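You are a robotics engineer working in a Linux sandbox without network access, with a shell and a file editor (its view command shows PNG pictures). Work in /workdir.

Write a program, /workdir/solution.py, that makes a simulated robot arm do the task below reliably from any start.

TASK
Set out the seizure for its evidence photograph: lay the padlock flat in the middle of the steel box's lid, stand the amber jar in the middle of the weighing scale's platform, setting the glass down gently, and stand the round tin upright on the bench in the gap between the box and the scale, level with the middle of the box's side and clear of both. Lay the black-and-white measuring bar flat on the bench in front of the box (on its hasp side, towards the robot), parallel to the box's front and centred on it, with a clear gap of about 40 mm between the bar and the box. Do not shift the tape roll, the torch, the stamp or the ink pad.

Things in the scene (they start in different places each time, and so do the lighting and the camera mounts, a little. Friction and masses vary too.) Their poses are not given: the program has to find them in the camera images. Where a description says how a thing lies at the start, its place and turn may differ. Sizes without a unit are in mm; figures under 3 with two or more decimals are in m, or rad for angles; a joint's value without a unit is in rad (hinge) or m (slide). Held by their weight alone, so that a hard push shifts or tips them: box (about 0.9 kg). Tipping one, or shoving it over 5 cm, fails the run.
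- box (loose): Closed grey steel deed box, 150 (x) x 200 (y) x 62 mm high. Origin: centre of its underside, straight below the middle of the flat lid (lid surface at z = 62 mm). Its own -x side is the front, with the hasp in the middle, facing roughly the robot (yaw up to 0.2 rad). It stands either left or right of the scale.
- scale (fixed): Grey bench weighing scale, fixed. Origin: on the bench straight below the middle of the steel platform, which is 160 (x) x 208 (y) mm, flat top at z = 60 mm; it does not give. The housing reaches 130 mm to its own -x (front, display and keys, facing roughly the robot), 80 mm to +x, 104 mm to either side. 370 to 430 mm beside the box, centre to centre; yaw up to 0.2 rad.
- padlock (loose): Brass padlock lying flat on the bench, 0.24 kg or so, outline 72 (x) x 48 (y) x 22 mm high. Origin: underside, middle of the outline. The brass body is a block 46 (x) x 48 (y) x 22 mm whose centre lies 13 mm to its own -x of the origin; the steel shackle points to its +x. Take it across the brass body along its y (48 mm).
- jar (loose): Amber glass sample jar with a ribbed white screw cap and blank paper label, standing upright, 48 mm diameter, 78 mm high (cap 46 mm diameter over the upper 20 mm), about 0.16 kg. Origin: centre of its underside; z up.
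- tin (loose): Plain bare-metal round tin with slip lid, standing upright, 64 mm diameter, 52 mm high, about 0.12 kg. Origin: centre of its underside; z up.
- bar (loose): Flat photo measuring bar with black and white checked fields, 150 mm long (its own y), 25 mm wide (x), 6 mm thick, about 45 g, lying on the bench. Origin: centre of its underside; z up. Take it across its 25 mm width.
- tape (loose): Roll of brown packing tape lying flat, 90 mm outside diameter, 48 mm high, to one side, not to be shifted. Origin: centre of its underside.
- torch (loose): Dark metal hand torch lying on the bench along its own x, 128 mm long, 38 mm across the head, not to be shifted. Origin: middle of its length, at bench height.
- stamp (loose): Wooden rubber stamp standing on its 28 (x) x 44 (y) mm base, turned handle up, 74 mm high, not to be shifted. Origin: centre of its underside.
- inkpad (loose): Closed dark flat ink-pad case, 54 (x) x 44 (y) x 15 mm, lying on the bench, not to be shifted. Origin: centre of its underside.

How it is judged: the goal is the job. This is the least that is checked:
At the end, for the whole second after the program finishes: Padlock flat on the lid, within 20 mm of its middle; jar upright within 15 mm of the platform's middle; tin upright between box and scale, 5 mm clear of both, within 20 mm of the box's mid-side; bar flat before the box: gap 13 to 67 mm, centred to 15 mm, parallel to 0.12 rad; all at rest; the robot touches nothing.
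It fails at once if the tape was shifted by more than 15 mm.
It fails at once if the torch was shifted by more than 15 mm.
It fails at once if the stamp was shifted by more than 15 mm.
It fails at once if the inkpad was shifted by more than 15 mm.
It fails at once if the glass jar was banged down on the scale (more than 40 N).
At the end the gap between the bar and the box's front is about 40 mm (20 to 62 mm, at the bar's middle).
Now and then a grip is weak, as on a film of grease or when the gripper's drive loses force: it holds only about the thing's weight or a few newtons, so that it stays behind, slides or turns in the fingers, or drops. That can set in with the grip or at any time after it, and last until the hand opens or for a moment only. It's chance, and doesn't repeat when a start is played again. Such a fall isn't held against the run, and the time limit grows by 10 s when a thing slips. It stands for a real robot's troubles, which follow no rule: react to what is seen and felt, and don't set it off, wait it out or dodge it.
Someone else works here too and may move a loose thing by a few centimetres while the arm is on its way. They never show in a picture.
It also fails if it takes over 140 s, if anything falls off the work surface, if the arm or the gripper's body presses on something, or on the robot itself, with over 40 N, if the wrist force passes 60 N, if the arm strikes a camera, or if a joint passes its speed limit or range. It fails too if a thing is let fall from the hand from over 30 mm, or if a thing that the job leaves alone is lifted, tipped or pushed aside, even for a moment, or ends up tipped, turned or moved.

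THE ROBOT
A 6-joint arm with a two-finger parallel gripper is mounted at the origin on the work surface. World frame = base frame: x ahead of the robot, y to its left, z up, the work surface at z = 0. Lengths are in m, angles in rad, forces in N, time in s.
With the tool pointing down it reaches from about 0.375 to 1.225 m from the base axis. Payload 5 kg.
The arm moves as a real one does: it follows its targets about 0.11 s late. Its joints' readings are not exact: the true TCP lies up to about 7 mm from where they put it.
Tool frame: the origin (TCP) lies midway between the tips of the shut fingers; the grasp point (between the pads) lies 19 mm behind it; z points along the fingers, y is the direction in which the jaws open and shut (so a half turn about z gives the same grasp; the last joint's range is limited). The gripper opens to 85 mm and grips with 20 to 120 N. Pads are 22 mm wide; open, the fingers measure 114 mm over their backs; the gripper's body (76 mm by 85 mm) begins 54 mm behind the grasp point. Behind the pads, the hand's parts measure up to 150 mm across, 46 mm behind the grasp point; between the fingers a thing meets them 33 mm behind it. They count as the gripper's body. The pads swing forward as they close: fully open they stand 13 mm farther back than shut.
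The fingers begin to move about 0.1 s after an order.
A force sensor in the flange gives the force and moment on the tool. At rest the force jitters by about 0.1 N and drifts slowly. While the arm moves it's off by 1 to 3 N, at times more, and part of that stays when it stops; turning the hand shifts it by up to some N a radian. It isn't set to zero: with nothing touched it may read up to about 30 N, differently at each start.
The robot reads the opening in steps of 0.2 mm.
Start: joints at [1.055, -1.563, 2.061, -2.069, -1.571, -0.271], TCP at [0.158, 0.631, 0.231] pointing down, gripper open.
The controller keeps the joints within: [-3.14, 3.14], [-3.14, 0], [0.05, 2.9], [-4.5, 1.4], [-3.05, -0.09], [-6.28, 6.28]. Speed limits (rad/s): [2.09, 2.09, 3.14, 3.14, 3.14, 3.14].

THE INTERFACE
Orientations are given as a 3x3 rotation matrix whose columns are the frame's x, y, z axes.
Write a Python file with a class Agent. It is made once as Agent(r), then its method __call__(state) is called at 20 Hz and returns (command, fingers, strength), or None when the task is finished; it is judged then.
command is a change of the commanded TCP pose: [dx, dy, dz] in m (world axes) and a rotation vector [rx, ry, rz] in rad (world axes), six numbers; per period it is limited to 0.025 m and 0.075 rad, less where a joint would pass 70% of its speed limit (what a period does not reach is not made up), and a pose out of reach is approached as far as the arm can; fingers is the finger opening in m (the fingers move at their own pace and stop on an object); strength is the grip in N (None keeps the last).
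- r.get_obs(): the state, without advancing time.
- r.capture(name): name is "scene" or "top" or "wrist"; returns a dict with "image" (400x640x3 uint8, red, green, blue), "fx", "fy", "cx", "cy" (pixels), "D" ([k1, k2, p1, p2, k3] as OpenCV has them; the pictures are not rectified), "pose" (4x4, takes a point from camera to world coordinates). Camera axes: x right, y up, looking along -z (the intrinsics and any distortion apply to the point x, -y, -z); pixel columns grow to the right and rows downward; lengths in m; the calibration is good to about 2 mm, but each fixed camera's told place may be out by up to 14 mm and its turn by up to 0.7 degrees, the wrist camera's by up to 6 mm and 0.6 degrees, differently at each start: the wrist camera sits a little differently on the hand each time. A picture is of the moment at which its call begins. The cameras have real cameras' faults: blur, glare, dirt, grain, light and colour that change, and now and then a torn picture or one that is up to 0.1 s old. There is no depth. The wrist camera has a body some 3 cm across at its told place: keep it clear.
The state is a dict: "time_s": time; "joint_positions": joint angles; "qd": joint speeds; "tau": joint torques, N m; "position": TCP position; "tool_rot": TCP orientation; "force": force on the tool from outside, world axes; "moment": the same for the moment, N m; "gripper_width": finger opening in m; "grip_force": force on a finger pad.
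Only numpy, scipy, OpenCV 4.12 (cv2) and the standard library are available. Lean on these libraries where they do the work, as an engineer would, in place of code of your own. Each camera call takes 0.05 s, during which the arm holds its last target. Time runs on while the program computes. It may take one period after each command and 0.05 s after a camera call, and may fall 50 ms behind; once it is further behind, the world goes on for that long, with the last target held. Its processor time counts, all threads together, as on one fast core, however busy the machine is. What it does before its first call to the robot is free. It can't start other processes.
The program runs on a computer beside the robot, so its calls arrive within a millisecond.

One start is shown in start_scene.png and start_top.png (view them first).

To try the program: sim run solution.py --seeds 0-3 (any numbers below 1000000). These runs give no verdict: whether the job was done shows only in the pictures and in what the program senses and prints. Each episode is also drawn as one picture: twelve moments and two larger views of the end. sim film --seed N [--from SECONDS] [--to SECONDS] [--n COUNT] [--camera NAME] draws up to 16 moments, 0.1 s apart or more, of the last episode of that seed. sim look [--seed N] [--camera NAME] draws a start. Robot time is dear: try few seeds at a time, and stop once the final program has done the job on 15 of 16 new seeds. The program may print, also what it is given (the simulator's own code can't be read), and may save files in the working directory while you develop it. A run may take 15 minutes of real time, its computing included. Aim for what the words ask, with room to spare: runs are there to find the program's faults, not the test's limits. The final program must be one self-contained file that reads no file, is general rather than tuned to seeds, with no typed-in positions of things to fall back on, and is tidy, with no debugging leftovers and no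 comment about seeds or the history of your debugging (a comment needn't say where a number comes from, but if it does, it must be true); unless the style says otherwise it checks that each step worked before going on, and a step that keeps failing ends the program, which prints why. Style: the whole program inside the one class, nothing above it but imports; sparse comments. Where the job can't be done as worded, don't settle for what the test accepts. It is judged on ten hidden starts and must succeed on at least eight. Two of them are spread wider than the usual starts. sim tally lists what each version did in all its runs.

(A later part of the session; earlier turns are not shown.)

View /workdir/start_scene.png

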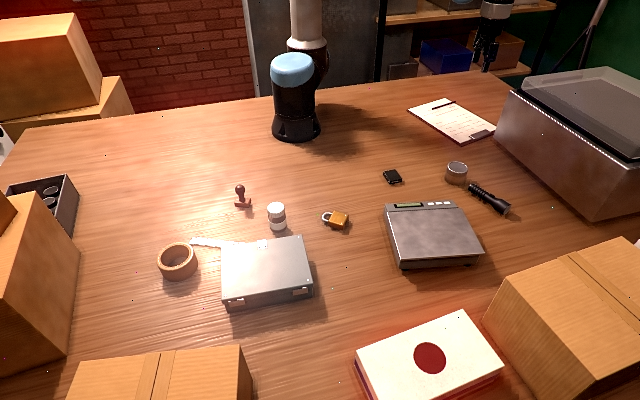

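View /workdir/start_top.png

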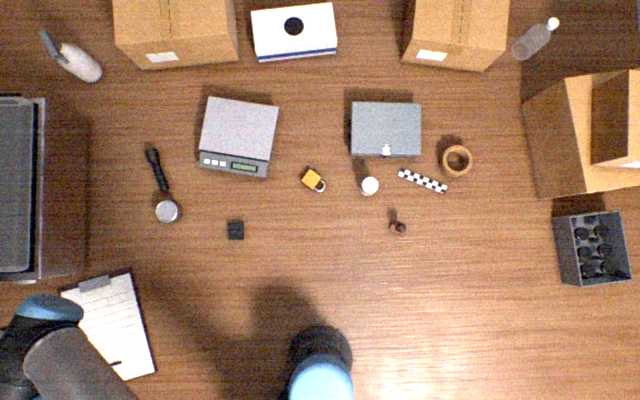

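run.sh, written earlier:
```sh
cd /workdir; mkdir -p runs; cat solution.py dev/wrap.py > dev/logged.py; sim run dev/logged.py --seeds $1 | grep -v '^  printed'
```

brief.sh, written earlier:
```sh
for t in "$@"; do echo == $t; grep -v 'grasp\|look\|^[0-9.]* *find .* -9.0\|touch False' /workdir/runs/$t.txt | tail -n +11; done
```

```bash
cd /workdir && sed -n 1,480p solution.py
```

```bash
cd /workdir && sed -n 481,1100p solution.py
```

```bash
cd /workdir && cat dev/run.sh dev/brief.sh dev/wrap.py dev/force.py dev/t9.py; sim tally | tail -30
```

```text
from itertools import product

import cv2
import numpy as np
from scipy import fft
from scipy.optimize import least_squares
from scipy.spatial.transform import Rotation


class Agent:
    """Sets out the padlock, jar, tin and bar for the evidence photograph.

    A thing's pose is (x, y, z of its underside, yaw). A hand pose is (x, y, z, yaw, tilt about x, tilt about y).
    The steps are generators that yield one command per control period.
    """

    PERIOD = 0.05
    TIME_LIMIT = 140.0
    JOBS = ("padlock", "jar", "tin", "bar")
    LEAVE = ("tape", "torch", "stamp", "inkpad")
    BAR_GAP = 0.040
    # Half length, half width, corner radius, height, x of the outline's centre.
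    SHAPES = {
        "scale": (0.105, 0.104, 0.0, 0.060, -0.025),
        "box": (0.075, 0.100, 0.0, 0.062, 0.0),
        "padlock": (0.036, 0.024, 0.0, 0.022, 0.0),
        "torch": (0.064, 0.019, 0.0, 0.038, 0.0),
        "tape": (0.045, 0.045, 0.045, 0.048, 0.0),
        "jar": (0.024, 0.024, 0.024, 0.078, 0.0),
        "tin": (0.032, 0.032, 0.032, 0.052, 0.0),
        "inkpad": (0.027, 0.022, 0.0, 0.015, 0.0),
        "stamp": (0.016, 0.016, 0.016, 0.074, 0.0),
        "bar": (0.0125, 0.075, 0.0, 0.006, 0.0),
    }
    # Parts that stand proud of the outline: the box's hasp and handles, the stamp's base.
    PARTS = {"box": [(0.008, 0.013, 0.0, 0.062, -0.078), (0.042, 0.110, 0.0, 0.055, 0.0)],
             "stamp": [(0.026, 0.026, 0.026, 0.024, 0.0)]}
    # Width in the jaws, TCP height above the underside, grip strength.
    GRIPS = {"padlock": (0.048, 0.005, 45), "jar": (0.048, 0.037, 30), "tin": (0.064, 0.018, 30),
             "bar": (0.025, 0.003, 30)}
    # Yaws to search: half the range and the step.
    YAWS = {"scale": (0.4, 0.06), "box": (0.4, 0.06), "bar": (np.pi / 2, 0.08), "padlock": (np.pi, 0.2),
            "torch": (np.pi / 2, 0.15), "inkpad": (np.pi / 2, 0.26), "jar": (np.pi, 0.5)}
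    MIN_SCORE = {"scale": 0.6, "box": 0.45, "bar": 0.07, "padlock": 0.55, "torch": 0.3, "tape": 0.5, "jar": 0.5,
                 "tin": 0.5, "inkpad": 0.3, "stamp": 0.55}
    # Hand x, y and yaw for the first look round.
    SURVEY = ((0.44, 0.44, np.pi / 2), (0.47, 0.20, np.pi / 2), (0.59, 0.19, 0.0), (0.59, -0.17, 0.0),
              (0.47, -0.20, -np.pi / 2), (0.44, -0.44, -np.pi / 2))
    LIGHT, GREY, YELLOW, SEEN, EDGE, CONTRAST = range(6)

    def __init__(self, r):
        cv2.setNumThreads(1)
        self.models = self.make_models()
        self.mount = {"wrist": np.zeros(6), "top": np.zeros(6)}
        self.joint_error = np.zeros(6)
        self.poses = {}
        self.deadline = self.TIME_LIMIT
        self.held, self.held_width = None, 0.0
        self.opening, self.strength = 0.085, 30
        self.r = r
        self.state = r.get_obs()
        self.forces = [self.state["force"]]
        self.command = self.flange(self.state["joint_positions"])
        self.at = np.r_[self.command[:3, 3], np.arctan2(self.command[1, 0], self.command[0, 0]), 0, 0]
        self.steps = self.job()

    def __call__(self, state):
        self.state = state
        self.forces = self.forces[-15:] + [state["force"]]
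        try:
            return next(self.steps), self.opening, self.strength
        except StopIteration:
            misses = (f"{n} {1000 * np.linalg.norm((self.poses[n] - self.goal(n))[:2]):.0f} mm" for n in self.JOBS)
            print("Done. Seen off their marks by:", ", ".join(misses))
        except RuntimeError as reason:
            print("Stopped:", reason)
        return None

    # ---- the job ----

    def job(self):
        yield from self.survey()
        tries = dict.fromkeys(self.JOBS, 0)
        checked = False
        while True:
            todo = [name for name in self.JOBS if not self.in_place(name)]
            if not todo:
                if checked or self.state["time_s"] > self.TIME_LIMIT - 6:
                    return
                yield from self.inspect()
                checked = True
                continue
            room = {name: min(self.plan_grasp(name)[0], self.room_at_goal(name, self.JOBS + self.LEAVE) - 0.015, 0.005)
                    for name in todo}
            name = max(todo, key=room.get)
            if self.room_at_goal(name, self.LEAVE) < 0.002:
                raise RuntimeError(f"the place for the {name} is taken by something that must not be shifted")
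            tries[name] += 1
            if tries[name] > 6:
                raise RuntimeError(f"the {name} is still not in place after six tries")
            if self.state["time_s"] > self.deadline - 13:
                raise RuntimeError(f"no time is left to move the {name}")
            checked = False
            yield from self.transfer(name)

    def transfer(self, name):
        """One try at a thing. The bar may first have to be pushed clear, or drawn out from under the scale."""
        if name == "bar" and self.plan_grasp(name)[0] < 0.003 and (yield from self.push_bar()):
            return
        hold = yield from self.pick(name)
        if hold is None:
            return
        if name == "bar" and self.gap_to_scale(self.poses[name]) < 0.005:
            yield from self.draw_out_bar(hold)
        else:
            yield from self.place(name, hold)

    def survey(self):
        views = [self.look("top")]
        self.opening = 0.004
        for height, shift in ((0.41, 0.0), (0.34, -0.05)):
            for x, y, yaw in self.SURVEY[::-1 if shift else 1]:
                yield from self.move([[x + shift, y, height, yaw, 0, 0]])
                views.append(self.look())
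            missing = self.find_all(views)
            if not missing:
                return
        if not set(missing) <= set(self.LEAVE):
            raise RuntimeError("could not find the " + ", ".join(missing))
        print("Going by an uncertain sighting of the " + ", ".join(missing))

    def inspect(self):
        """Look at the finished layout once more, with the camera over the box's lid."""
        box, scale = self.poses["box"], self.poses["scale"]
        yaw = self.yaws(box[3], np.pi)[0]
        over = box[:2] + 0.24 * (scale[:2] - box[:2]) + self.turn([-0.018, 0], box[3])
        self.opening = 0.085
        yield from self.travel(np.r_[over - self.turn([0.022, -0.022], yaw), 0.45, yaw, 0, 0])
        view = self.look()
        self.update_neighbours(view, ["box"])
        for name in self.JOBS:
            if self.visible(name, view, self.poses[name]) > 0.8 and not self.relocate(name, [view], 0.05):
                yield from self.search(name)

    def goal(self, name):
        """Where a thing belongs; the bar's yaw is the only one that matters."""
        box, scale = self.poses["box"], self.poses["scale"]
        if name == "padlock":
            return box + [0, 0, self.SHAPES["box"][3], 0]
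        if name == "jar":
            return scale + [0, 0, self.SHAPES["scale"][3], 0]
        if name == "bar":
            ahead = self.SHAPES["box"][0] + self.BAR_GAP + self.SHAPES["bar"][0]
            # It gives way by a few millimetres to anything that must be left alone.
            spots = [box + np.r_[self.turn([x - ahead, y], box[3]), 0, 0]
                     for x, y in product((0, -0.008, 0.006), (0, -0.006, 0.006))]
            return max(spots, key=lambda spot: min(self.clearance(self.footprint(name, spot), self.LEAVE), 0.008))
        side = np.sign(scale[1] - box[1])
        line = box[:2] + self.turn(np.outer(np.arange(0.1, 0.25, 0.001), [0, side]), box[3])
        middle = np.minimum(self.outside("box", line), self.outside("scale", line)).argmax()
        return np.r_[line[middle], 0, 0]

    def in_place(self, name):
        pose, goal = self.poses[name], self.goal(name)
        limit = 0.008 if name in ("jar", "bar") else 0.011
        skew = abs(np.sin(pose[3] - goal[3])) if name == "bar" else 0
        return np.linalg.norm(pose[:3] - goal[:3]) < limit and skew < 0.06

    def room_at_goal(self, name, others):
        return self.clearance(self.footprint(name, self.goal(name)), [n for n in others if n != name])

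    def pick(self, name):
        """Take hold of a thing; returns its pose relative to the hand and the hand's pitch, or None."""
        plan = yield from self.approach(name)
        if plan is None:
            return None
        grasp, width, opening = plan
        pose = self.poses[name]
        self.opening, self.strength = opening, self.GRIPS[name][2]
        yield from self.fingers()
        yield from self.move([np.r_[grasp[:2], self.at[2], grasp[3:]]])
        if not (yield from self.descend(max(grasp[2], pose[2] + 0.009), 0.025)):
            # The bar is thinner than the arm is accurate, so feel for the surface that it lies on.
            if (yield from self.descend(grasp[2] - 0.010 * (name == "bar"), 0.004)):
                clear = 0.0005 if name == "bar" else 0.002
                grasp[2] = self.at[2] + self.swing(opening) - self.swing(width) + clear
                yield from self.move([grasp])
            self.opening = 0.0
            yield from self.fingers()
            if abs(self.state["gripper_width"] - width) < 0.005:
                self.held, self.held_width = name, self.state["gripper_width"]
                along = self.turn(pose[:2] - self.at[:2], -self.at[3])[0]
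                pitch = self.turn(self.at[4:], -self.at[3])[1]
                return np.array([along, 0, pose[2] - self.at[2], pose[3] - self.at[3], pitch])
            self.opening = min(0.085, max(opening, self.state["gripper_width"] + 0.01))
            yield from self.fingers()
        print(f"The fingers did not get hold of the {name}.")
        yield from self.rise(self.top(name) + 0.07)
        return None

    def approach(self, name):
        """Come down over a thing in stages, looking again until it lies right below the hand."""
        self.opening = 0.085
        grasp = self.plan_grasp(name)[1]
        yield from self.travel(np.r_[grasp[:2], max(self.top(name) + 0.07, 0.11), grasp[3], 0, 0])
        for attempt in range(5):
            view = self.look()
            if not self.relocate(name, [view], 0.06):
                yield from self.search(name)
                return None
            if attempt == 0:
                self.update_neighbours(view, self.near(name, 0.1))
            room, grasp, width, opening = self.plan_grasp(name)
            if room < -0.003:
                print(f"There is no room for the fingers around the {name}.")
                return None
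            if attempt and np.linalg.norm(grasp[:2] - self.at[:2]) < 0.012 and abs(grasp[3] - self.at[3]) < 0.3:
                return grasp, width, opening
            floor = self.poses[name][2]
            hover = np.r_[grasp[:2], max(self.top(name), floor + 0.03) + 0.012, grasp[3], 0, 0]
            while hover[2] < floor + 0.1 and self.hand_room(hover, 0.085, name, floor) < 0.015:
                hover[2] += 0.005
            over = np.array([self.at, hover])
            over[:, 2] = max(self.at[2], self.top(name) + 0.07, 0.11)
            yield from self.move([*over, hover], 0.2)
        return None

    def place(self, name, hold):
        """Carry the held thing to its goal, or out of the way while that is taken, set it down and look at it."""
        free = self.room_at_goal(name, self.JOBS) > 0.004
        for attempt in range(2):
            spot = self.goal(name) if free else self.parking_spot(name)
            release, opening = self.plan_release(name, hold, spot)
            arrived = yield from self.carry(name, hold, release + [0, 0, 0.028, 0, 0, 0])
            if attempt or not arrived or not self.update_neighbours(self.look(), ["box"]):
                break
        floor, level = spot[2], release[2]
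        if not arrived:
            print(f"The {name} is not held firmly and will be taken afresh.")
            self.deadline += 10
            floor = self.floor_under(name) or 0.0
            level = floor - hold[2]
        # The slow stage makes the landing gentle, or confirms a touch that came early.
        yield from self.descend(level + 0.005, 0.016)
        yield from self.descend(level - 0.008, 0.005)
        if not self.dropped():
            self.opening = opening
            yield from self.fingers()
        self.held = None
        self.poses[name] = self.held_pose(self.at, hold, floor)
        yield from self.rise(self.top(name) + 0.07)
        yield from self.check(name)

    def push_bar(self):
        """Push the bar with the fingertips to where it can be grasped; False if there is no such push."""
        plan = self.plan_push()
        if plan is None:
            return False
        stroke, shift, self.opening = plan
        yield from self.travel(stroke[0] + [0, 0, 0.11, 0, 0, 0])
        yield from self.move([stroke[0] + [0, 0, 0.065, 0, 0, 0]], 0.1)
        blocked = yield from self.descend(stroke[0, 2] + 0.012, 0.025)
        if not blocked and (yield from self.descend(stroke[0, 2] - 0.012, 0.004)):
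            stroke[:, 2] = self.at[2] + 0.0012
            yield from self.move(stroke[:1])
            yield from self.move([stroke[-1], 0.92 * stroke[-1] + 0.08 * stroke[0]], 0.03)
            self.poses["bar"] = self.poses["bar"] + shift
        yield from self.rise(self.top("bar") + 0.11)
        yield from self.check("bar")
        return True

    def draw_out_bar(self, hold):
        """Slide the held bar out along the bench and let go, so that it can be taken by its middle."""
        path = self.plan_drawing(hold)
        if path is not None:
            yield from self.move([self.at + [0, 0, 0.001, 0, 0, 0]])
            yield from self.move(path + [0, 0, 0.001, 0, 0, 0], 0.06)
        self.poses["bar"] = self.held_pose(self.at, hold, self.poses["bar"][2])
        self.held, self.opening = None, 0.035
        yield from self.fingers()
        yield from self.rise()
        yield from self.check("bar")

    def check(self, name):
        """See where a thing has come to rest."""
        self.opening = 0.085
        if np.linalg.norm(self.poses[name][:2] - self.at[:2]) > 0.05:
            yield from self.travel(np.r_[(self.poses[name][:2] + self.at[:2]) / 2, self.at[2] + 0.08, self.at[3:]])
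        yield from self.fingers()
        view = self.look()
        self.update_neighbours(view, ["box"])
        if not self.relocate(name, [view], 0.06):
            yield from self.search(name)

    def search(self, name):
        """Find a thing that is not where it was expected: nearby first, then all over the bench."""
        x, y = self.poses[name][:2] * max(1, 0.45 / np.hypot(*self.poses[name][:2]))
        nearby = [(x, y, 0.3, self.at[3] - turn * np.sign(self.at[3] or 1)) for turn in (0, 1.5)]
        for stations, span in ((nearby, 0.2), ([(x, y, 0.41, yaw) for x, y, yaw in self.SURVEY], 0.25)):
            found = []
            for station in stations:
                yield from self.travel(np.r_[station, 0, 0])
                found.append(self.locate(name, [self.look()], self.at[:2], span))
            score, pose = max(found, key=lambda result: result[0])
            if score > 1.1 * self.MIN_SCORE[name]:
                self.poses[name] = pose
                return
        raise RuntimeError(f"the {name} cannot be found the right way up")

    # ---- planning ----

    def plan_grasp(self, name, shift=0.0):
        """The best grasp: room around the hand, hand pose, the thing's width in the jaws and the opening."""
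        pose = self.poses[name] + shift
        width, depth, _ = self.GRIPS[name]
        # Each grip: cost, yaw and place relative to the thing, width.
        pitches = (0, -0.25, 0.25)
        if name == "bar":
            trapped = self.gap_to_scale(pose) < 0.005
            places = (0, 0.02, 0.035, 0.05, 0.06) + ((0.068, 0.075) if trapped else ())
            grips = [(0.1 * y, np.pi / 2, (0, end * y, 0), width) for y in places for end in (-1, 1)]
            pitches = (0, -0.1, 0.1) if trapped else (0,)
        elif name == "padlock":
            grips = [(0.15 * abs(x) + 0.3 * z, 0, (x - 0.010, 0, z), width)
                     for x in (0, -0.010, 0.008) for z in (0, 0.005)]
            grips.append((0.008, np.pi / 2, (0, 0, -0.006), 0.072))
        else:
            grips = [(0.15 * z, turn, (0, 0, z), width) for turn in np.arange(12) * np.pi / 12 for z in (0, 0.012)]
        options = []
        for cost, turn, place, width in grips:
            place = self.to_world(pose, np.array([place]))[0] + [0, 0, depth]
            for yaw in self.yaws(pose[3] + turn, np.pi):
                # The wrist camera should not look across the box or scale, nor stick out into the clutter at the ends.
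                camera = place[:2] + self.turn([0.082, -0.022], yaw)
                hidden = min(self.outside(n, camera) for n in ("box", "scale")) < 0 and pose[2] == 0
                awkward = 0.001 * abs(yaw - self.at[3]) + 0.004 * hidden + 0.15 * max(0.0, abs(camera[1]) - 0.52)
                for pitch in pitches:
                    hand = np.r_[place + [0, 0, 0.011 * abs(pitch)], yaw, self.turn([0, pitch], yaw)]
                    options += [(cost + awkward + 0.003 * (pitch != 0) + 0.25 * (0.022 - slack),
                                 hand, width, min(0.085, width + slack)) for slack in (0.022, 0.015, 0.010)]
        return self.roomiest(options, name, pose[2])

    def plan_release(self, name, hold, spot):
        """Hand pose and opening for letting go. With the bar the hand leans away from the box to clear it."""
        leans, slacks = ((0, 0.12, 0.2, 0.28), (0.011,)) if name == "bar" else ((0,), (0.021, 0.011))
        yaws = self.yaws(spot[3] - hold[3], {"bar": np.pi, "padlock": np.pi / 2}.get(name, np.pi / 12))
        options = []
        for yaw, lean, slack in product(yaws, leans, slacks):
            tilt = self.turn([0, hold[4]], yaw) + self.turn([0, -lean], spot[3])
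            hand = np.r_[spot[:2] - self.turn(hold[:2], yaw), spot[2] - hold[2] + 0.02 * lean, yaw, tilt]
            options.append((0.02 * lean + 0.1 * (0.021 - slack) + 0.001 * abs(yaw - self.at[3]),
                            hand, min(0.085, self.held_width + slack)))
        return self.roomiest(options, name, spot[2])[1:]

    def plan_push(self):
        """Hand poses for a push across or along the bar that makes room for a grasp, its shift, the opening; or None."""
        pose, options = self.poses["bar"], []
        # Direction in the bar's frame, distance of the fingertips from its middle, opening, lengths of stroke.
        pushes = (((1, 0), 0.0275, 0.06, (0.015, 0.035)), ((0, 1), 0.088, 0.002, (0.03, 0.06, 0.09)))
        for (direction, behind, opening, lengths), sign in product(pushes, (-1, 1)):
            ahead = np.r_[sign * self.turn(direction, pose[3]), 0, 0]
            for length in lengths:
                room = min(self.plan_grasp("bar", length * ahead)[0], 0.012)
                if room < 0.004 or self.room_for_bar([pose + length * ahead]) < 0.01:
                    continue
                tips = (pose + np.linspace(-behind, length + 0.003 - behind, 4)[:, None] * ahead)[:, :3]
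                for yaw, lean in product(self.yaws(pose[3], np.pi), (0, -0.25, 0.25)):
                    stroke = np.c_[tips, np.tile(np.r_[yaw, self.turn([0, lean], pose[3])], (len(tips), 1))]
                    options.append((0.05 * length - room + 0.012 * abs(lean) + 0.001 * abs(yaw - self.at[3]),
                                    stroke, length * ahead, opening))
        best = self.roomiest(options, "bar", pose[2])
        return best[1:] if best and best[0] > 0 else None

    def plan_drawing(self, hold):
        """Hand poses that slide the held bar lengthwise through the place of the grasp, turning it if need be."""
        floor, options = self.poses["bar"][2], []
        share = np.linspace(0, 1, 7)[1:]
        for length, sign, swerve in product(np.arange(0.02, 0.16, 0.025), (-1, 1), (0, -0.35, 0.35, -0.7, 0.7, -1, 1)):
            path = np.array([np.r_[self.at[:2] + self.turn([sign * length * t, 0], self.at[3] + swerve * t), self.at[2],
                                   self.at[3] + swerve * t, self.turn(self.at[4:], swerve * t)] for t in share])
            poses = [self.held_pose(hand, hold, floor) for hand in path]
            gap = self.gap_to_scale(poses[-1])
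            if gap > self.gap_to_scale(self.poses["bar"]) + 0.01 and self.room_for_bar(poses) > 0.01:
                cramped = max(0.0, 0.02 - gap) + max(0.0, 0.065 - self.outside("scale", poses[-1][:2]))
                options.append((0.2 * cramped + 0.004 * abs(swerve) + 0.01 * length, path, 0.035))
        best = self.roomiest(options, "bar", floor)
        return best[1] if best and best[0] > -0.002 else None

    def gap_to_scale(self, pose):
        return self.outside("scale", self.footprint("bar", pose)[:, :2]).min()

    def room_for_bar(self, poses):
        """Distance of the bar in these poses from all things but the box and the scale."""
        points = np.vstack([self.footprint("bar", pose) for pose in poses])
        return self.clearance(points, [n for n in self.poses if n not in ("bar", "box", "scale")])

    def held_pose(self, hand, hold, floor):
        return np.r_[hand[:2] + self.turn(hold[:2], hand[3]), floor, hand[3] + hold[3]]

    def roomiest(self, options, name, floor):
        """Of options (cost, hand pose or poses, ..., opening), the one whose room is best worth its cost."""
        def worth(room):
            return min(room, 0.012) + 0.1 * min(room, 0.03)

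        merit, best = -np.inf, None
        for cost, hand, *rest in sorted(options, key=lambda option: option[0]):
            if worth(1.0) - cost <= merit:
                break
            room = min(self.hand_room(pose, rest[-1], name, floor) for pose in np.atleast_2d(hand))
            if worth(room) - cost > merit:
                merit, best = worth(room) - cost, (room, hand, *rest)
        return best

    def parking_spot(self, name):
        """The nearest place on the bench that is clear of all things and all goals."""
        pose = self.poses[name]
        grid = np.mgrid[0.25:0.6:0.02, -0.4:0.4:0.02].reshape(2, -1).T
        room = np.min([self.outside(n, grid) for n in self.poses if n != name]
                      + [self.outside(n, grid, self.goal(n)) for n in self.JOBS], axis=0)
        free = grid[(room > max(self.SHAPES[name][:2]) + 0.04) & (np.linalg.norm(grid, axis=1) > 0.42)]
        if not len(free):
            raise RuntimeError(f"the place for the {name} is taken and there is nowhere to put it meanwhile")
        return np.r_[free[np.linalg.norm(free - pose[:2], axis=1).argmin()], 0, pose[3]]

    def near(self, name, distance):
        return [n for n in self.poses if n not in (name, "scale") and self.outside(n, self.poses[name][:2]) < distance]

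    def yaws(self, yaw, period):
        """The equivalent yaws within the wrist's range, nearest first."""
        yaws = yaw + period * np.arange(-60, 61)
        return sorted(yaws[abs(yaws) < 4.4], key=lambda y: abs(y - self.at[3]))

    def hand_room(self, hand, opening, name, floor):
        """Distance from the hand to everything but the named thing and its support, and to the arm's inner reach."""
        sections = self.finger(opening)
        sections = np.concatenate([sections, (sections + np.roll(sections, 1, axis=1)) / 2], axis=1)
        points = np.linspace(sections[:-1], sections[1:], 5).reshape(-1, 3)
        points = np.vstack([points, [(x, y, -0.073) for x in (-0.038, 0.038) for y in (0, 0.02, 0.043)]])
        matrix = self.hand_matrix(hand)
        points = np.vstack([points, points * [1, -1, 1]]) @ matrix[:3, :3].T + matrix[:3, 3]
        others = [n for n in self.poses
                  if n != name and self.top(n) > floor + 0.003 and self.outside(n, hand[:2]) < 0.15]
        return min(self.clearance(points, others), np.linalg.norm(hand[:2] - 0.29 * matrix[:2, 2]) - 0.355)

    def clearance(self, points, names):
        room = 1.0
        for name in names:
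            for shape in [self.SHAPES[name]] + self.PARTS.get(name, []):
                across = self.outside(name, points[:, :2], shape=shape)
                over = points[:, 2] - self.poses[name][2] - shape[3]
                distance = np.where((across > 0) & (over > 0), np.hypot(across, over), np.maximum(across, over))
                room = min(room, distance.min())
        return room

    def top(self, name):
        return self.poses[name][2] + self.SHAPES[name][3]

    def footprint(self, name, pose):
        hx, hy = self.SHAPES[name][:2]
        points = self.to_world(pose, np.mgrid[-hx:hx:9j, -hy:hy:15j, 0:1].reshape(3, -1).T)
        return points[self.outside(name, points[:, :2], pose) < 0.001]

    # ---- motion ----

    def step(self, hand):
        """Command one period's motion towards a hand pose."""
        self.at = np.array(hand, float)
        target = self.hand_matrix(self.at)
        shift = target[:3, 3] - self.command[:3, 3]
        spin = Rotation.from_matrix(target[:3, :3] @ self.command[:3, :3].T).as_rotvec()
        shift *= 0.024 / max(0.024, np.linalg.norm(shift))
        spin *= 0.074 / max(0.074, np.linalg.norm(spin))
        self.command[:3, 3] += shift
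        self.command[:3, :3] = Rotation.from_rotvec(spin).as_matrix() @ self.command[:3, :3]
        return np.r_[shift, spin]

    def actual(self):
        return self.flange(self.state["joint_positions"] + self.joint_error)

    def settle(self):
```

```text
        """Wait until the arm is at rest, and count the commanded pose afresh from there."""
        for count in range(20):
            yield self.step(self.at)
            if count >= 3 and np.abs(self.state["qd"]).max() < 0.008:
                break
        self.command = self.actual()

    def move(self, waypoints, speed=0.4):
        """Follow the waypoints with rounded corners; False if the hand hit something or lost its load."""
        path = np.vstack([self.at, waypoints])
        legs = np.diff(path, axis=0)
        times = np.maximum(np.linalg.norm(legs[:, :3], axis=1) / speed, np.linalg.norm(legs[:, 3:], axis=1) / 1.35)
        times = np.r_[0, np.cumsum(times + 1e-6)]
        ramp = int(np.clip(times[-1] / self.PERIOD * 2, 1, 6))
        ticks = np.arange(2 - ramp, times[-1] / self.PERIOD + ramp) * self.PERIOD
        samples = [np.convolve(np.interp(ticks, times, axis), np.ones(ramp) / ramp, "valid") for axis in path.T]
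        clear = True
        for hand in zip(*samples):
            yield self.step(hand)
            blocked = np.linalg.norm(self.forces[-1] - np.median(self.forces, axis=0)) > 20 and self.at[2] < 0.25
            if blocked or self.dropped() or (self.slipping() and self.floor_under(self.held) is not None):
                here = self.actual()[:3, 3]
                self.at[:3] = here if blocked else [*self.at[:2], here[2]]
                clear = False
                break
        yield from self.settle()
        return clear

    def arc(self, hand, bulge=0.0):
        """Hand poses from here to there, curving round the robot's base."""
        share = np.linspace(0, 1, 40)[:, None]
        path = self.at + share * (hand - self.at)
        radius, angle = (np.linspace(f(*self.at[1::-1]), f(*hand[1::-1]), 40) for f in (np.hypot, np.arctan2))
        radius += bulge * np.sin(np.pi * share[:, 0])
        path[:, 0], path[:, 1] = radius * np.cos(angle), radius * np.sin(angle)
        return path

    def travel(self, hand):
        """Move the empty hand over the tops of all things."""
        safe = max(self.top(name) for name in self.poses) + 0.03
        path = self.arc(hand)
        path[:, 2] = np.maximum(path[:, 2], safe)
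        if not (yield from self.move(np.vstack([path, hand]))):
            raise RuntimeError("the hand ran into something")

    def carry(self, name, hold, hand):
        """Carry the held thing low, so that a slip is a short fall, going round things or else over them."""
        outline = self.footprint(name, hold)[:, :2] @ [1, 1j]
        span = np.linalg.norm(hand[:2] - self.at[:2])
        routes = []
        for bulge in np.array([0, -0.15, 0.15, -0.3, 0.3]) * span:
            path = self.arc(hand, bulge)
            along = np.r_[0, np.cumsum(np.linalg.norm(np.diff(path[:, :2], axis=0), axis=1))]
            swept = path[:, :2] @ [[1], [1j]] + outline * np.exp(1j * path[:, 3:4])
            floor, risk = np.zeros(len(path)), 0.0
            for other in self.poses:
                if other != name:
                    close = self.outside(other, np.dstack([swept.real, swept.imag])).min(axis=1) < 0.033
                    floor = np.maximum(floor, close * self.top(other))
                    risk += close.mean() * along[-1] * (1 if other in ("box", "scale") else 4)
            path[:, 2] = (floor - 0.8 * np.abs(along - along[:, None])).max(axis=1) + 0.03 - hold[2]
            routes.append((along[-1] + risk + 10 * (np.linalg.norm(path[1:-1, :2], axis=1).min() < 0.39), path))
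        path = min(routes, key=lambda route: route[0])[1]
        return (yield from self.move(path[:1], 0.12)) and (yield from self.move(np.vstack([path, hand]), 0.22))

    def descend(self, z, speed):
        """Go straight down to height z; True if the hand or its load touched something on the way."""
        rest = np.mean(self.forces[-2:], axis=0)
        lag = 3 * (self.at[2] > z)
        while lag and not self.dropped():
            lag -= self.at[2] <= z
            yield self.step(np.r_[self.at[:2], max(z, self.at[2] - speed * self.PERIOD), self.at[3:]])
            if self.forces[-1][2] - rest[2] > 3.5:
                contact = self.actual()[2, 3]
                for rebound in (2 * speed * self.PERIOD, 0.0002, 0.0002, 0.0002):
                    yield self.step(np.r_[self.at[:2], contact + rebound, self.at[3:]])
                return True
        return False

    def rise(self, z=0.0):
        """Go straight up out of the layout, then bring the hand upright."""
        clear = np.r_[self.at[:2], max(z, self.at[2], 0.12), self.at[3:]]
        yield from self.move([clear, clear * [1, 1, 1, 1, 0, 0]], 0.25)

    def fingers(self):
        """Wait until the fingers have arrived or stopped on something."""
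        widths = []
        while len(widths) < 30 and abs(self.state["gripper_width"] - self.opening) > 0.001:
            yield self.step(self.at)
            widths.append(self.state["gripper_width"])
            if len(widths) > 5 and np.ptp(widths[-4:]) < 0.0005:
                break

    def dropped(self):
        return self.held is not None and self.state["gripper_width"] < 0.004

    def slipping(self):
        return self.held is not None and (self.state["grip_force"] < 0.4 * self.strength
                                          or abs(self.state["gripper_width"] - self.held_width) > 0.0012)

    def floor_under(self, name):
        """Height of the surface below the hand if the named thing could be set down there, else None."""
        xy, radius = self.at[:2], max(self.SHAPES[name][:2])
        floor = 0.0
        for other in self.poses:
            distance = self.outside(other, xy)
            if other in ("box", "scale") and distance < -radius:
                floor = self.top(other)
            elif other != name and distance < radius + 0.015:
                return None
        return floor

    # ---- geometry ----

    @staticmethod
    def turn(xy, yaw):
        c, s = np.cos(yaw), np.sin(yaw)
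        return np.asarray(xy) @ np.array([[c, s], [-s, c]])

    @staticmethod
    def flange(q):
        """TCP pose for the given joint angles."""
        pose = np.diag([-1.0, -1, 1, 1])
        links = [(0.181, 0, 1), (0, -0.613, 0), (0, -0.571, 0), (0.174, 0, 1), (0.12, 0, -1), (0.29, 0, 0)]
        for angle, (d, a, t) in zip(q - [0, 0, 0, 0, 0, np.pi / 2], links):
            c, s, u = np.cos(angle), np.sin(angle), 1 - abs(t)
            pose = pose @ np.array([[c, -s * u, s * t, a * c], [s, c * u, -c * t, a * s], [0, t, u, d], [0, 0, 0, 1]])
        return pose

    @staticmethod
    def hand_matrix(hand):
        c, s = np.cos(hand[3]), np.sin(hand[3])
        pose = np.eye(4)
        pose[:3, :3] = Rotation.from_rotvec([hand[4], hand[5], 0]).as_matrix() @ [[c, s, 0], [s, -c, 0], [0, 0, -1]]
        pose[:3, 3] = hand[:3]
        return pose

    def to_world(self, pose, points):
        return np.c_[self.turn(points[:, :2], pose[3]), points[:, 2]] + pose[:3]

    def outside(self, name, xy, pose=None, shape=None):
        """Signed distance of points from a thing's outline, in plan."""
        hx, hy, radius, _, shift = shape or self.SHAPES[name]
        pose = self.poses[name] if pose is None else pose
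        d = np.abs(self.turn(xy - pose[:2], -pose[3]) - [shift, 0]) - [hx - radius, hy - radius]
        return np.linalg.norm(np.maximum(d, 0), axis=-1) + np.minimum(d.max(axis=-1), 0) - radius

    @staticmethod
    def swing(opening):
        """How far the fingertips stand behind the TCP."""
        return 0.0572 - np.sqrt(0.0575 ** 2 - (opening / 2 - 0.0057) ** 2)

    def finger(self, opening):
        """Corners of the +y finger's cross-sections, from the tip to the knuckle, in the tool frame."""
        y, s = opening / 2, self.swing(opening)
        sections = [(0.011, y, y + 0.009, s), (0.011, y, y + 0.015, s + 0.036),
                    (0.018, y, y + 0.032, s + 0.049), (0.019, 0.0, 0.072, 0.098)]
        return np.array([[(-x, a, -d), (x, a, -d), (x, b, -d), (-x, b, -d)] for x, a, b, d in sections])

    # ---- vision ----

    def make_models(self):
        """Templates as layers (feature, height, points, weights); edge weights carry twice the normal's angle."""
        def line(a, b):
            a, b = complex(*a), complex(*b)
            n = max(2, int(abs(b - a) / 0.002))
            return a + (b - a) * (np.arange(n) + 0.5) / n, np.full(n, -((b - a) / abs(b - a)) ** 2)

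        def arc(radius, x=0.0, half=np.pi):
            n = int(half * radius / 0.001)
            u = np.exp(1j * half * (2 * (np.arange(n) + 0.5) / n - 1))
            return x + radius * u, u ** 2

        def join(*parts):
            return tuple(np.concatenate(p) for p in zip(*parts))

        def rect(hx, hy, x=0.0, y=0.0):
            c = [(x - hx, y - hy), (x + hx, y - hy), (x + hx, y + hy), (x - hx, y + hy)]
            return join(*[line(c[i - 1], c[i]) for i in range(4)])

        def edge(weight, z, *parts):
            points, normals = join(*parts)
            return self.EDGE, z, points, weight * normals.conj() / len(points)

        def patch(feature, weight, z, hx, hy, radius=0.0, x=0.0, y=0.0, rim=0.012):
            step = 0.001 if hx * hy < 0.002 else 0.002
            u, v = np.meshgrid(*[np.arange(-round((h + rim) / step), round((h + rim) / step) + 1) * step
                                 for h in (hx, hy)])
            a, b = abs(u) - hx + radius, abs(v) - hy + radius
            d = np.hypot(np.maximum(a, 0), np.maximum(b, 0)) + np.minimum(np.maximum(a, b), 0) - radius
            inner, outer = d < 0, (d > 0.002) & (d < rim)
            weights = weight * (inner / inner.sum() - outer / max(outer.sum(), 1))
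            return feature, z, (u + x + 1j * (v + y)).ravel(), weights.ravel()

        def band(weight, z, points, feature=self.LIGHT):
            return feature, z, points, np.full(len(points), weight / len(points))

        facing = arc(0.0235, half=1.0)
        u, v = (g.ravel() for g in np.meshgrid(np.arange(-0.012, 0.0125, 0.001), np.arange(-0.0745, 0.075, 0.001)))
        checks = np.sign(np.round(u, 4)) * np.sign(np.sin(v * np.pi / 0.015))
        shackle = [join(arc(r, 0.017, np.pi / 2), line((0.011, r), (0.017, r)), line((0.011, -r), (0.017, -r)))
                   for r in (0.019, 0.015, 0.011, 0.007)]
        return {
            "scale": [edge(0.7, 0.060, rect(0.080, 0.104)), patch(self.GREY, 0.5, 0.057, 0.105, 0.104, x=-0.025),
                      patch(self.YELLOW, 0.7, 0.056, 0.007, 0.034, x=-0.107, y=-0.035),
                      edge(0.35, 0.056, rect(0.007, 0.034, -0.107, -0.035),
                           *[rect(0.006, 0.008, -0.107, y) for y in (0.027, 0.050, 0.073)])],
            "box": [edge(0.8, 0.062, rect(0.0765, 0.1015)), edge(0.6, 0.001, rect(0.075, 0.100)),
                    edge(0.12, 0.063, rect(0.013, 0.012, -0.064)),
                    patch(self.GREY, 0.3, 0.062, 0.0765, 0.1015), patch(self.GREY, 0.3, 0.001, 0.075, 0.100)],
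            # The bar may lie partly under the scale: hidden fields count for nothing, missing ones against it.
            "bar": [(self.CONTRAST, 0.006, u + 1j * v, -2 * checks / len(u)), band(-0.7, 0.006, u + 1j * v, self.SEEN),
                    edge(0.4, 0.006, rect(0.0125, 0.075))],
            "padlock": [edge(0.6, 0.022, rect(0.023, 0.024, -0.013)),
                        patch(self.YELLOW, 0.5, 0.020, 0.023, 0.024, x=-0.013),
                        edge(0.4, 0.012, shackle[0], shackle[2]), band(0.15, 0.013, shackle[1][0], self.GREY),
                        band(0.25, 0.014, shackle[1][0]), band(-0.25, 0.011, shackle[3][0])],
            "torch": [patch(self.LIGHT, -0.6, 0.019, 0.064, 0.014), patch(self.GREY, 0.3, 0.019, 0.064, 0.014),
                      edge(0.4, 0.019, rect(0.064, 0.015))],
            "tape": [edge(1.4, 0.048, arc(0.045), arc(0.034)), edge(0.3, 0.0, arc(0.045))],
            # The jar's "yaw" points at the camera, where its side shows bands: glass, label, glass, cap.
            "jar": [edge(0.5, 0.078, arc(0.023)), edge(0.15, 0.060, facing), edge(0.15, 0.042, facing),
                    edge(0.1, 0.010, facing), patch(self.GREY, 0.2, 0.078, 0.023, 0.023, 0.023),
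                    patch(self.LIGHT, 0.3, 0.078, 0.023, 0.023, 0.023),
                    band(0.4, 0.070, facing[0]), band(-1.0, 0.051, facing[0]), band(0.3, 0.027, facing[0]),
                    band(0.3, 0.051, 0.008 + np.array([0.030j, 0.034j, -0.030j, -0.034j]))],
            "tin": [edge(0.8, 0.052, arc(0.0315)), edge(0.2, 0.0, arc(0.0315)),
                    patch(self.GREY, 0.6, 0.052, 0.032, 0.032, 0.032)],
            "inkpad": [edge(0.6, 0.015, rect(0.027, 0.022)), patch(self.LIGHT, -0.5, 0.015, 0.027, 0.022),
                       patch(self.GREY, 0.3, 0.015, 0.027, 0.022)],
            "stamp": [edge(0.9, 0.060, arc(0.014)), patch(self.LIGHT, -0.5, 0.060, 0.013, 0.013, 0.013),
                      patch(self.LIGHT, -0.35, 0.035, 0.008, 0.008, 0.008, rim=0.03),
                      band(-1.0, 0.060, arc(0.007)[0], self.YELLOW)],
        }

    def look(self, camera="wrist"):
        """A view: the median of three pictures as light, grey and yellow against the bench, fingers masked."""
        shots = [self.r.capture(camera) for _ in range(3)]
        state, shot = self.r.get_obs(), shots[-1]
        a, b, c = (s["image"] for s in shots)
        image = np.maximum(np.minimum(a, b), np.minimum(np.maximum(a, b), c))
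        K = np.array([[shot["fx"], 0, shot["cx"]], [0, shot["fy"], shot["cy"]], [0, 0, 1]])
        image = cv2.GaussianBlur(cv2.undistort(image, K, shot["D"]).astype(np.float32), (0, 0), 0.7)
        red, green, blue = cv2.split(cv2.log(image + 12))
        light, warm, yellow = (red + green + blue) / 3, red - blue, 2 * green - red - blue
        sample = np.stack([f[::8, ::8].ravel() for f in (light, warm, yellow)])
        bench = np.median(sample[:, sample[1] >= 0.6 * np.percentile(sample[1], 92)], axis=1)
        valid = np.zeros(light.shape, np.float32)
        valid[4:-4, 4:-4] = 1
        view = {"camera": camera, "K": K * [1, -1, -1], "pose": shot["pose"], "q": state["joint_positions"]}
        if camera == "wrist":
            view["pose"] = np.linalg.inv(self.flange(view["q"])) @ shot["pose"]
            to_image = view["K"] @ np.linalg.inv(self.mounted(view))[:3]
            for side in (1, -1):
                sections = self.project(to_image, self.finger(state["gripper_width"]) * [1, side, 1])
                for pair in zip(sections, sections[1:]):
                    hull = cv2.convexHull(np.vstack(pair).astype(np.int32))
                    cv2.fillConvexPoly(valid, hull, 0)
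                    cv2.polylines(valid, [hull], True, 0, 20 if self.mount[camera].any() else 40)
        view["features"] = cv2.merge([np.clip(light - bench[0], -1.2, 1.2).astype(np.float32),
                                      np.clip(1 - warm / float(max(bench[1], 0.15)), -0.2, 1),
                                      np.clip((yellow - float(bench[2])) / 0.4, -0.3, 1), valid])
        return view

    def mounted(self, view):
        error = np.eye(4)
        error[:3, 3] = self.mount[view["camera"]][:3]
        error[:3, :3] = Rotation.from_rotvec(self.mount[view["camera"]][3:]).as_matrix()
        return view["pose"] @ error

    def projection(self, view):
        pose = self.mounted(view)
        if view["camera"] == "wrist":
            pose = self.flange(view["q"] + self.joint_error) @ pose
        return view["K"] @ np.linalg.inv(pose)[:3]

    @staticmethod
    def project(matrix, points):
        h = points @ matrix[:, :3].T + matrix[:, 3]
        return h[..., :2] / h[..., 2:]

    def without_others(self, view, name, floor):
        """The view with the other things that rise above `floor` masked."""
        matrix, seen = self.projection(view), view["features"][..., self.SEEN].copy()
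        for other, pose in self.poses.items():
            if other != name and self.top(other) > floor + 0.003:
                base = self.footprint(other, pose)
                corners = np.vstack([base + [0, 0, 0.006], base + [0, 0, self.SHAPES[other][3]]])
                if (corners @ matrix[2, :3] + matrix[2, 3]).min() > 0.02:
                    cv2.fillConvexPoly(seen, cv2.convexHull(self.project(matrix, corners).astype(np.int32)), 0)
        return {**view, "features": np.dstack([view["features"][..., :self.SEEN], seen])}

    def plan_view(self, views, feature, origin, shape, res, z):
        """One feature on the level plane z, averaged over the views; axis 0 runs along x."""
        plane = np.array([[0, res, origin[0]], [res, 0, origin[1]], [0, 0, z], [0, 0, 1]])
        total, seen = np.zeros(shape, np.complex64), np.zeros(shape, np.float32)
        for view in views:
            flat = cv2.warpPerspective(view["features"], self.projection(view) @ plane, tuple(shape[::-1]),
                                       flags=cv2.INTER_LINEAR | cv2.WARP_INVERSE_MAP)
            valid = flat[..., self.SEEN]
            if feature == self.EDGE:
                valid = cv2.erode(valid, np.ones((5, 5)))
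                gx, gy = (cv2.split(cv2.Sobel(flat, -1, *d, scale=0.125))[:3] for d in ((0, 1), (1, 0)))
                field = sum((a + 1j * b) ** 2 for a, b in zip(gx, gy)) * valid
                peak = cv2.dilate(np.abs(field), np.ones((2 * round(0.003 / res) + 1,) * 2))
                total += field / (peak + (0.15 * res / np.hypot(2.5 * res, 0.005)) ** 2)
            elif feature == self.CONTRAST:
                light = flat[..., self.LIGHT]
                mean, weight = (cv2.GaussianBlur(f, (0, 0), 0.007 / res) for f in (light * valid, valid))
                total += np.clip((light - mean / (weight + 1e-3)) / 0.12, -1, 1) * valid
            else:
                total += flat[..., feature] * valid
            seen += valid
        return total / np.maximum(seen, 1 if len(views) < 3 else 1.5)

    def match(self, name, views, centre, span, res, yaws, allowed=None):
        """Best template score and pose (x, y, z, yaw) within +-span of centre, at centre's height."""
        layers = self.models[name]
        if name == "bar":
            views = [self.without_others(view, name, centre[2]) for view in views]
        span = np.broadcast_to(span, 2)
        extent = max(np.abs(points).max() for _, _, points, _ in layers)
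        shape = np.array([fft.next_fast_len(int(2 * (s + extent) / res) + 2) for s in span])
        origin = centre[:2] - shape // 2 * res
        spectra = [fft.fft2(self.plan_view(views, f, origin, shape, res, centre[2] + z)) for f, z, _, _ in layers]
        grid = np.moveaxis(np.indices(shape), 0, -1) * res + origin
        barred = (np.abs(grid - centre[:2]) > span).any(axis=-1)
        if allowed is not None:
            barred |= ~allowed(grid)
        best = (-np.inf, None)
        for yaw in yaws:
            total = 0
            for spectrum, (feature, _, points, weights) in zip(spectra, layers):
                cells = points * -np.exp(1j * yaw) / res
                kernel = np.zeros(shape, np.complex64)
                phase = np.exp(-2j * yaw) if feature == self.EDGE else 1
                np.add.at(kernel, (np.rint(cells.real).astype(int), np.rint(cells.imag).astype(int)),
                          (weights * phase).astype(np.complex64))
                total = total + spectrum * fft.fft2(kernel)
            score = fft.ifft2(total).real
            if name == "padlock" and name in self.poses:
                # The shackle shows faintly against grey steel, so favour the way it was pointing.
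                score -= 0.06 * (1 - np.cos(yaw - self.poses[name][3]))
            score[barred] = -9
            cell = np.unravel_index(score.argmax(), shape)
            if score[cell] > best[0]:
                best = (float(score[cell]), np.r_[grid[cell], centre[2], yaw])
        return best

    def find(self, name, views, centre, span, allowed=None):
        half, step = self.YAWS.get(name, (0, 1))
        yaws = np.arange(-round(half / step), round(half / step) + 1) * step
        score, pose = self.match(name, views, centre, span, 0.003, yaws, allowed)
        return self.refine(name, views, pose) if score > 0 else (score, pose)

    def refine(self, name, views, pose):
        offsets = np.linspace(-0.8, 0.8, 11) * self.YAWS[name][1] if name in self.YAWS else np.zeros(1)
        return self.match(name, views, pose, 0.005, 0.0015 if name in ("box", "scale") else 0.001, pose[3] + offsets)

    def visible(self, name, view, pose):
        """The share of a thing's template that a view shows."""
        _, z, points, _ = self.models[name][0]
        points = self.to_world(pose, np.c_[points.real, points.imag, np.full(len(points), z)])
        pixels = self.project(self.projection(view), points)
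        features = (self.without_others(view, name, pose[2]) if name == "bar" else view)["features"]
        return cv2.remap(features, pixels[None].astype(np.float32), None, cv2.INTER_NEAREST)[..., self.SEEN].mean()

    def calibrate(self, views, names, span):
        """Fit the camera mounts and joint offsets so that all views agree on where the named things are."""
        sightings = []
        for k, name in enumerate(names):
            for i, view in enumerate(views):
                share = self.visible(name, view, self.poses[name])
                if share > 0.75:
                    score, pose = self.match(name, [view], self.poses[name], span, span / 12, self.poses[name][3:])
                    if score > 0.4:
                        z = self.SHAPES[name][3]
                        pixel = self.project(self.projection(view), np.r_[pose[:2], z])
                        sightings.append((i, k, z, pixel, 1.5 if share > 0.97 else 0.6))
        prior = np.r_[[0.003] * 3, [0.005] * 3, [0.007] * 3, [0.006] * 3, [0.0015] * 4]
        places = np.array([self.poses[name][:2] for name in names])

        def residuals(x):
            errors = x[:16] * prior
            self.mount, self.joint_error = {"wrist": errors[:6], "top": errors[6:12]}, np.r_[0, errors[12:], 0]
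            xy = places + 0.05 * x[16:].reshape(-1, 2)
            matrices = [self.projection(view) for view in views]
            misses = np.ravel([weight * (self.project(matrices[i], np.r_[xy[k], z]) - pixel)
                               for i, k, z, pixel, weight in sightings])
            return np.r_[misses / (1 + misses ** 2 / 4) ** 0.3, x]

        x = least_squares(residuals, np.zeros(16 + places.size), ftol=1e-4, max_nfev=20).x
        residuals(x)
        for name, xy in zip(names, places + 0.05 * x[16:].reshape(-1, 2)):
            self.poses[name][:2] = xy

    def find_all(self, views):
        """Locate all things and calibrate on them; returns the names of those not clearly seen."""
        def likeness(pose):
            scores = [self.match("scale", [view], pose, 0.025, 0.002, pose[3] + np.array([-0.03, 0, 0.03]))[0]
                      for view in views if self.visible("scale", view, pose) > 0.7]
            return sum(sorted(scores)[-2:])

        # Of the two large grey things the scale is the one whose panel shows in single views.
        far_row = np.array([0.63, 0, 0]), (0.17, 0.42)
        _, first = self.find("scale", views, *far_row)
        _, second = self.find("scale", views, *far_row, lambda xy: abs(xy[..., 1] - first[1]) > 0.25)
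        self.poses = {"scale": max(first, second, key=likeness)}
        _, self.poses["box"] = self.find("box", views, *far_row, self.vacant("box", None))
        self.calibrate(views, ["scale", "box"], 0.024)
        for name in self.SHAPES:
            row = far_row if name in self.poses else (np.array([0.44, 0, 0]), (0.34, 0.61))
            if name != "scale":
                _, self.poses[name] = self.find(name, views, *row, self.vacant(name, None))
        self.calibrate(views, ["scale", "box", "bar", "padlock", "tape", "jar", "tin", "inkpad"], 0.012)
        missing = []
        for name, pose in self.poses.items():
            score, self.poses[name] = self.refine(name, views, pose)
            if score < self.MIN_SCORE[name]:
                missing.append(name)
        return missing

    def vacant(self, name, support):
        """A test for the places where a thing could lie, on the given support or else on the bench."""
        def test(xy):
            free = np.linalg.norm(xy, axis=-1) > 0.25 if support is None else self.outside(support, xy) < 0
            for other in self.poses:
                if (name, other) == ("bar", "scale"):
                    continue
                if other not in (name, support) and (self.poses[other][2] > 0) == (support is not None):
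                    free &= self.outside(other, xy) > min(self.SHAPES[name][:2]) - 0.008
            return free
        return test

    def locate(self, name, views, centre, span):
        """The best match within `span` of a point, on the bench, the box or the scale."""
        supports = [None] + [support for support in ("box", "scale") if self.outside(support, centre) < span]
        found = [self.find(name, views, np.r_[centre, self.top(on) if on else 0], span, self.vacant(name, on))
                 for on in supports]
        return max(found, key=lambda result: result[0])

    def relocate(self, name, views, span):
        """Find a thing again near where it was; a weaker match will do at the very place expected."""
        score, pose = self.locate(name, views, self.poses[name][:2], span)
        expected = np.linalg.norm(pose[:3] - self.poses[name][:3]) < 0.006
        found = score > self.MIN_SCORE[name] * (0.7 if expected else 1)
        if found:
            self.poses[name] = pose
        return found

    def update_neighbours(self, view, names):
        """Notice things that someone has moved; True if any was."""
        moved = False
        for name in names:
            old = self.poses[name]
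            share = self.visible(name, view, old)
            if share > (0.3 if name == "box" else 0.7):
                score, pose = self.find(name, [view], old, 0.05)
                margin = 0.15 if name != "box" else 0.04 if share > 0.95 else 0.25
                if score > max(self.MIN_SCORE[name], self.refine(name, [view], old)[0] + margin):
                    self.poses[name], moved = pose, True
        return moved
```

```text
cd /workdir; mkdir -p runs; cat solution.py dev/wrap.py > dev/logged.py; sim run dev/logged.py --seeds $1 | grep -v '^  printed'
for t in "$@"; do echo == $t; grep -v 'grasp\|look\|^[0-9.]* *find .* -9.0\|touch False' /workdir/runs/$t.txt | tail -n +11; done

import pickle, time, os
np.set_printoptions(precision=4,suppress=True,linewidth=200)
Base=Agent
class Agent(Base):
    def __init__(s,r):
        s.L=[];s.V=[];s.shots=[]
        class R:
            def capture(_,n):
                c=r.capture(n); s.shots.append(c); return c
            def get_obs(_): return r.get_obs()
        Base.__init__(s,R()); s.tag=int(abs(s.state['force'][0])*1000); s.txt=[]; s.fh=open(f'runs/{s.tag}.txt','w'); print('tag',s.tag)
    def P(s,*a):
        s.txt.append(f"{s.state['time_s']:.2f} "+' '.join(str(np.round(x,4)) if isinstance(x,(float,np.floating)) else str(x) for x in a))
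        s.fh.write(s.txt[-1]+'\n'); s.fh.flush()
    def __call__(s,st):
        try: o=Base.__call__(s,st)
        except Exception:
            import traceback; print(traceback.format_exc()); o=None
        s.L.append((st,s.at.copy(),s.opening,s.held,s.actual()[:3,3]))
        if o is None or np.linalg.norm(st['force']-s.forces[0])>35:
            for n in s.JOBS:
                if n in s.poses: s.P('END',n,(s.poses[n]-s.goal(n)))
            for v in s.V:
                if 'shots' in v:
                    a,b,c=(k['image'] for k in v['shots']); v['shot']=dict(v.pop('shots')[-1],image=np.maximum(np.minimum(a,b),np.minimum(np.maximum(a,b),c)))
            pickle.dump((s.L,s.V,s.mount,s.joint_error),open(f'runs/{s.tag}.pkl','wb'))
        return o
    def look(s,camera='wrist'):
        v=Base.look(s,camera); st=s.r.get_obs()
        s.V.append(dict(shots=s.shots[-3:],st=st,name=camera,poses={k:p.copy() for k,p in s.poses.items()},held=s.held)); s.P('look',len(s.V)-1,s.at); return v
    def find(s,name,views,centre,span,allowed=None):
        o=Base.find(s,name,views,centre,span,allowed); s.P('   find',name,o[0],o[1],'d',(o[1][:2]-centre[:2])*1000); return o
    def find_all(s,v):
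        o=Base.find_all(s,v); s.P('missing',o,s.mount['wrist']*1000,s.joint_error*1000); return o
    def plan_grasp(s,n,*k):
        o=Base.plan_grasp(s,n,*k); s.P('   grasp',n,*o); return o
    def plan_release(s,n,*a):
        o=Base.plan_release(s,n,*a); s.P('   release',n,*o); return o
    def descend(s,z,v):
        o=yield from Base.descend(s,z,v); s.P('descend',z,v,'touch',o,s.at[2]); return o
    def pick(s,n):
        s.P('PICK',n); o=yield from Base.pick(s,n); s.P('picked',n,o,s.state['gripper_width'],s.state['grip_force']); return o
    def search(s,n):
        s.P('SEARCH',n); yield from Base.search(s,n)
    def move(s,*a):
        o=yield from Base.move(s,*a)
        if not o: s.P('MOVE STOPPED',s.at,s.state['gripper_width'])
        return o
    def plan_push(s):
        o=Base.plan_push(s); s.P('PUSH',o); return o
    def plan_drawing(s,h):
        o=Base.plan_drawing(s,h); s.P('DRAW',s.at,None if o is None else o[-1]); return o
    n_place={}
    def place(s,n,h):
        yield from Base.place(s,n,h); s.n_place[n]=s.n_place.get(n,0)+1
    def in_place(s,n):
        return n in ('jar','padlock','tin') or Base.in_place(s,n) and s.n_place.get(n,0)>=2
    def plan_grasp(s,n,shift=0.):
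        o=Base.plan_grasp(s,n,shift); s.P('  pg',o[0],shift); return (o[0]-.002,*o[1:])
import sys,glob,os,time; sys.path[:0]=['dev']
from show import *
from multiprocessing import Pool
np.set_printoptions(precision=3,suppress=True,linewidth=200)
def one(tag):
    a,view,L,V=load(tag)
    views=[view(i) for i in range(min(7,len(V))) if not V[i]['poses']]; a.mount={k:np.zeros(6) for k in a.mount}; a.joint_error=np.zeros(6)
    m=a.find_all(views); n='bar'; p=a.poses[n]; vac=a.vacant(n,None)
    pickle.dump((a.poses,a.mount,a.joint_error),open(f'/tmp/cal{tag}.pkl','wb'))
    s=a.refine(n,views,p)[0]
    fp,q=a.find(n,views,np.array([.44,0,0]),(.34,.61),lambda g:vac(g)&(np.linalg.norm(g-p[:2],axis=-1)>.17))
    one=max(a.find(n,[v],np.array([.44,0,0]),(.25,.5),lambda g:vac(g)&(np.linalg.norm(g-p[:2],axis=-1)>.17))[0] for v in views[2:5])
    t=f"{tag:6} {m} {s:.2f}/{fp:.2f} single-view fp {one:.2f} gap {a.gap_to_scale(p):.3f} room {a.plan_grasp(n)[0]:.4f}"
    v=views[2 if p[1]>0 else -2]; u=a.project(a.projection(v),p[:3]).astype(int); im=cv2.copyMakeBorder(draw(a,v,a.poses),300,300,300,300,0)
    return t,cv2.resize(im[u[1]+200:u[1]+400,u[0]+200:u[0]+400],None,fx=2,fy=2),a.gap_to_scale(p)
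T=sys.argv[1:] or [f[5:-4] for f in sorted(glob.glob('runs/*.pkl'))]
o=Pool(4).map(one,T)
print('\n'.join(k[0] for k in o)); im=[k[1] for k in o if k[2]<.035]
while len(im)%4: im.append(im[0]*0)
cv2.imwrite('m.png',np.vstack([np.hstack(im[i:i+4]) for i in range(0,len(im),4)]))
versions 1-3: 13 runs
version 4, dev/logged.py: 1 runs, on seeds 0; peak wrist force 20 N, highest fall 0 mm, largest shift of a thing to be left alone 0 mm
version 5, dev/logged.py: 4 runs, on seeds 0-3; peak wrist force 64 N, highest fall 1 mm, largest shift of a thing to be left alone 0 mm
version 6, dev/logged.py: 6 runs, on seeds 3-8; peak wrist force 23 N, highest fall 1 mm, largest shift of a thing to be left alone 0 mm
version 7, dev/logged.py: 9 runs, on seeds 7,20-27; peak wrist force 68 N, highest fall 6 mm, largest shift of a thing to be left alone 0 mm
version 8, dev/surv.py: 8 runs, on seeds 26,30-36; peak wrist force 2 N, highest fall 0 mm, largest shift of a thing to be left alone 0 mm
version 9, dev/forced.py: 1 runs, on seeds 21; peak wrist force 14 N, highest fall 0 mm, largest shift of a thing to be left alone 0 mm
version 10, dev/logged.py: 3 runs, on seeds 20,26-27; peak wrist force 24 N, highest fall 1 mm, largest shift of a thing to be left alone 0 mm
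version 11, dev/forced.py: 1 runs, on seeds 21; peak wrist force 17 N, highest fall 1 mm, largest shift of a thing to be left alone 0 mm
version 12, dev/logged.py: 8 runs, on seeds 100-107; peak wrist force 19 N, highest fall 1 mm, largest shift of a thing to be left alone 0 mm
version 13, solution.py: 8 runs, on seeds 200-207; peak wrist force 17 N, highest fall 1 mm, largest shift of a thing to be left alone 0 mm
version 14, dev/surv.py: 2 runs, on seeds 203,206; peak wrist force 2 N, highest fall 0 mm, largest shift of a thing to be left alone 0 mm
version 15, dev/surv.py: 5 runs, on seeds 1001,1027,1080,1094,1098; peak wrist force 2 N, highest fall 0 mm, largest shift of a thing to be left alone 0 mm
The program as it stands hasn't run.
```

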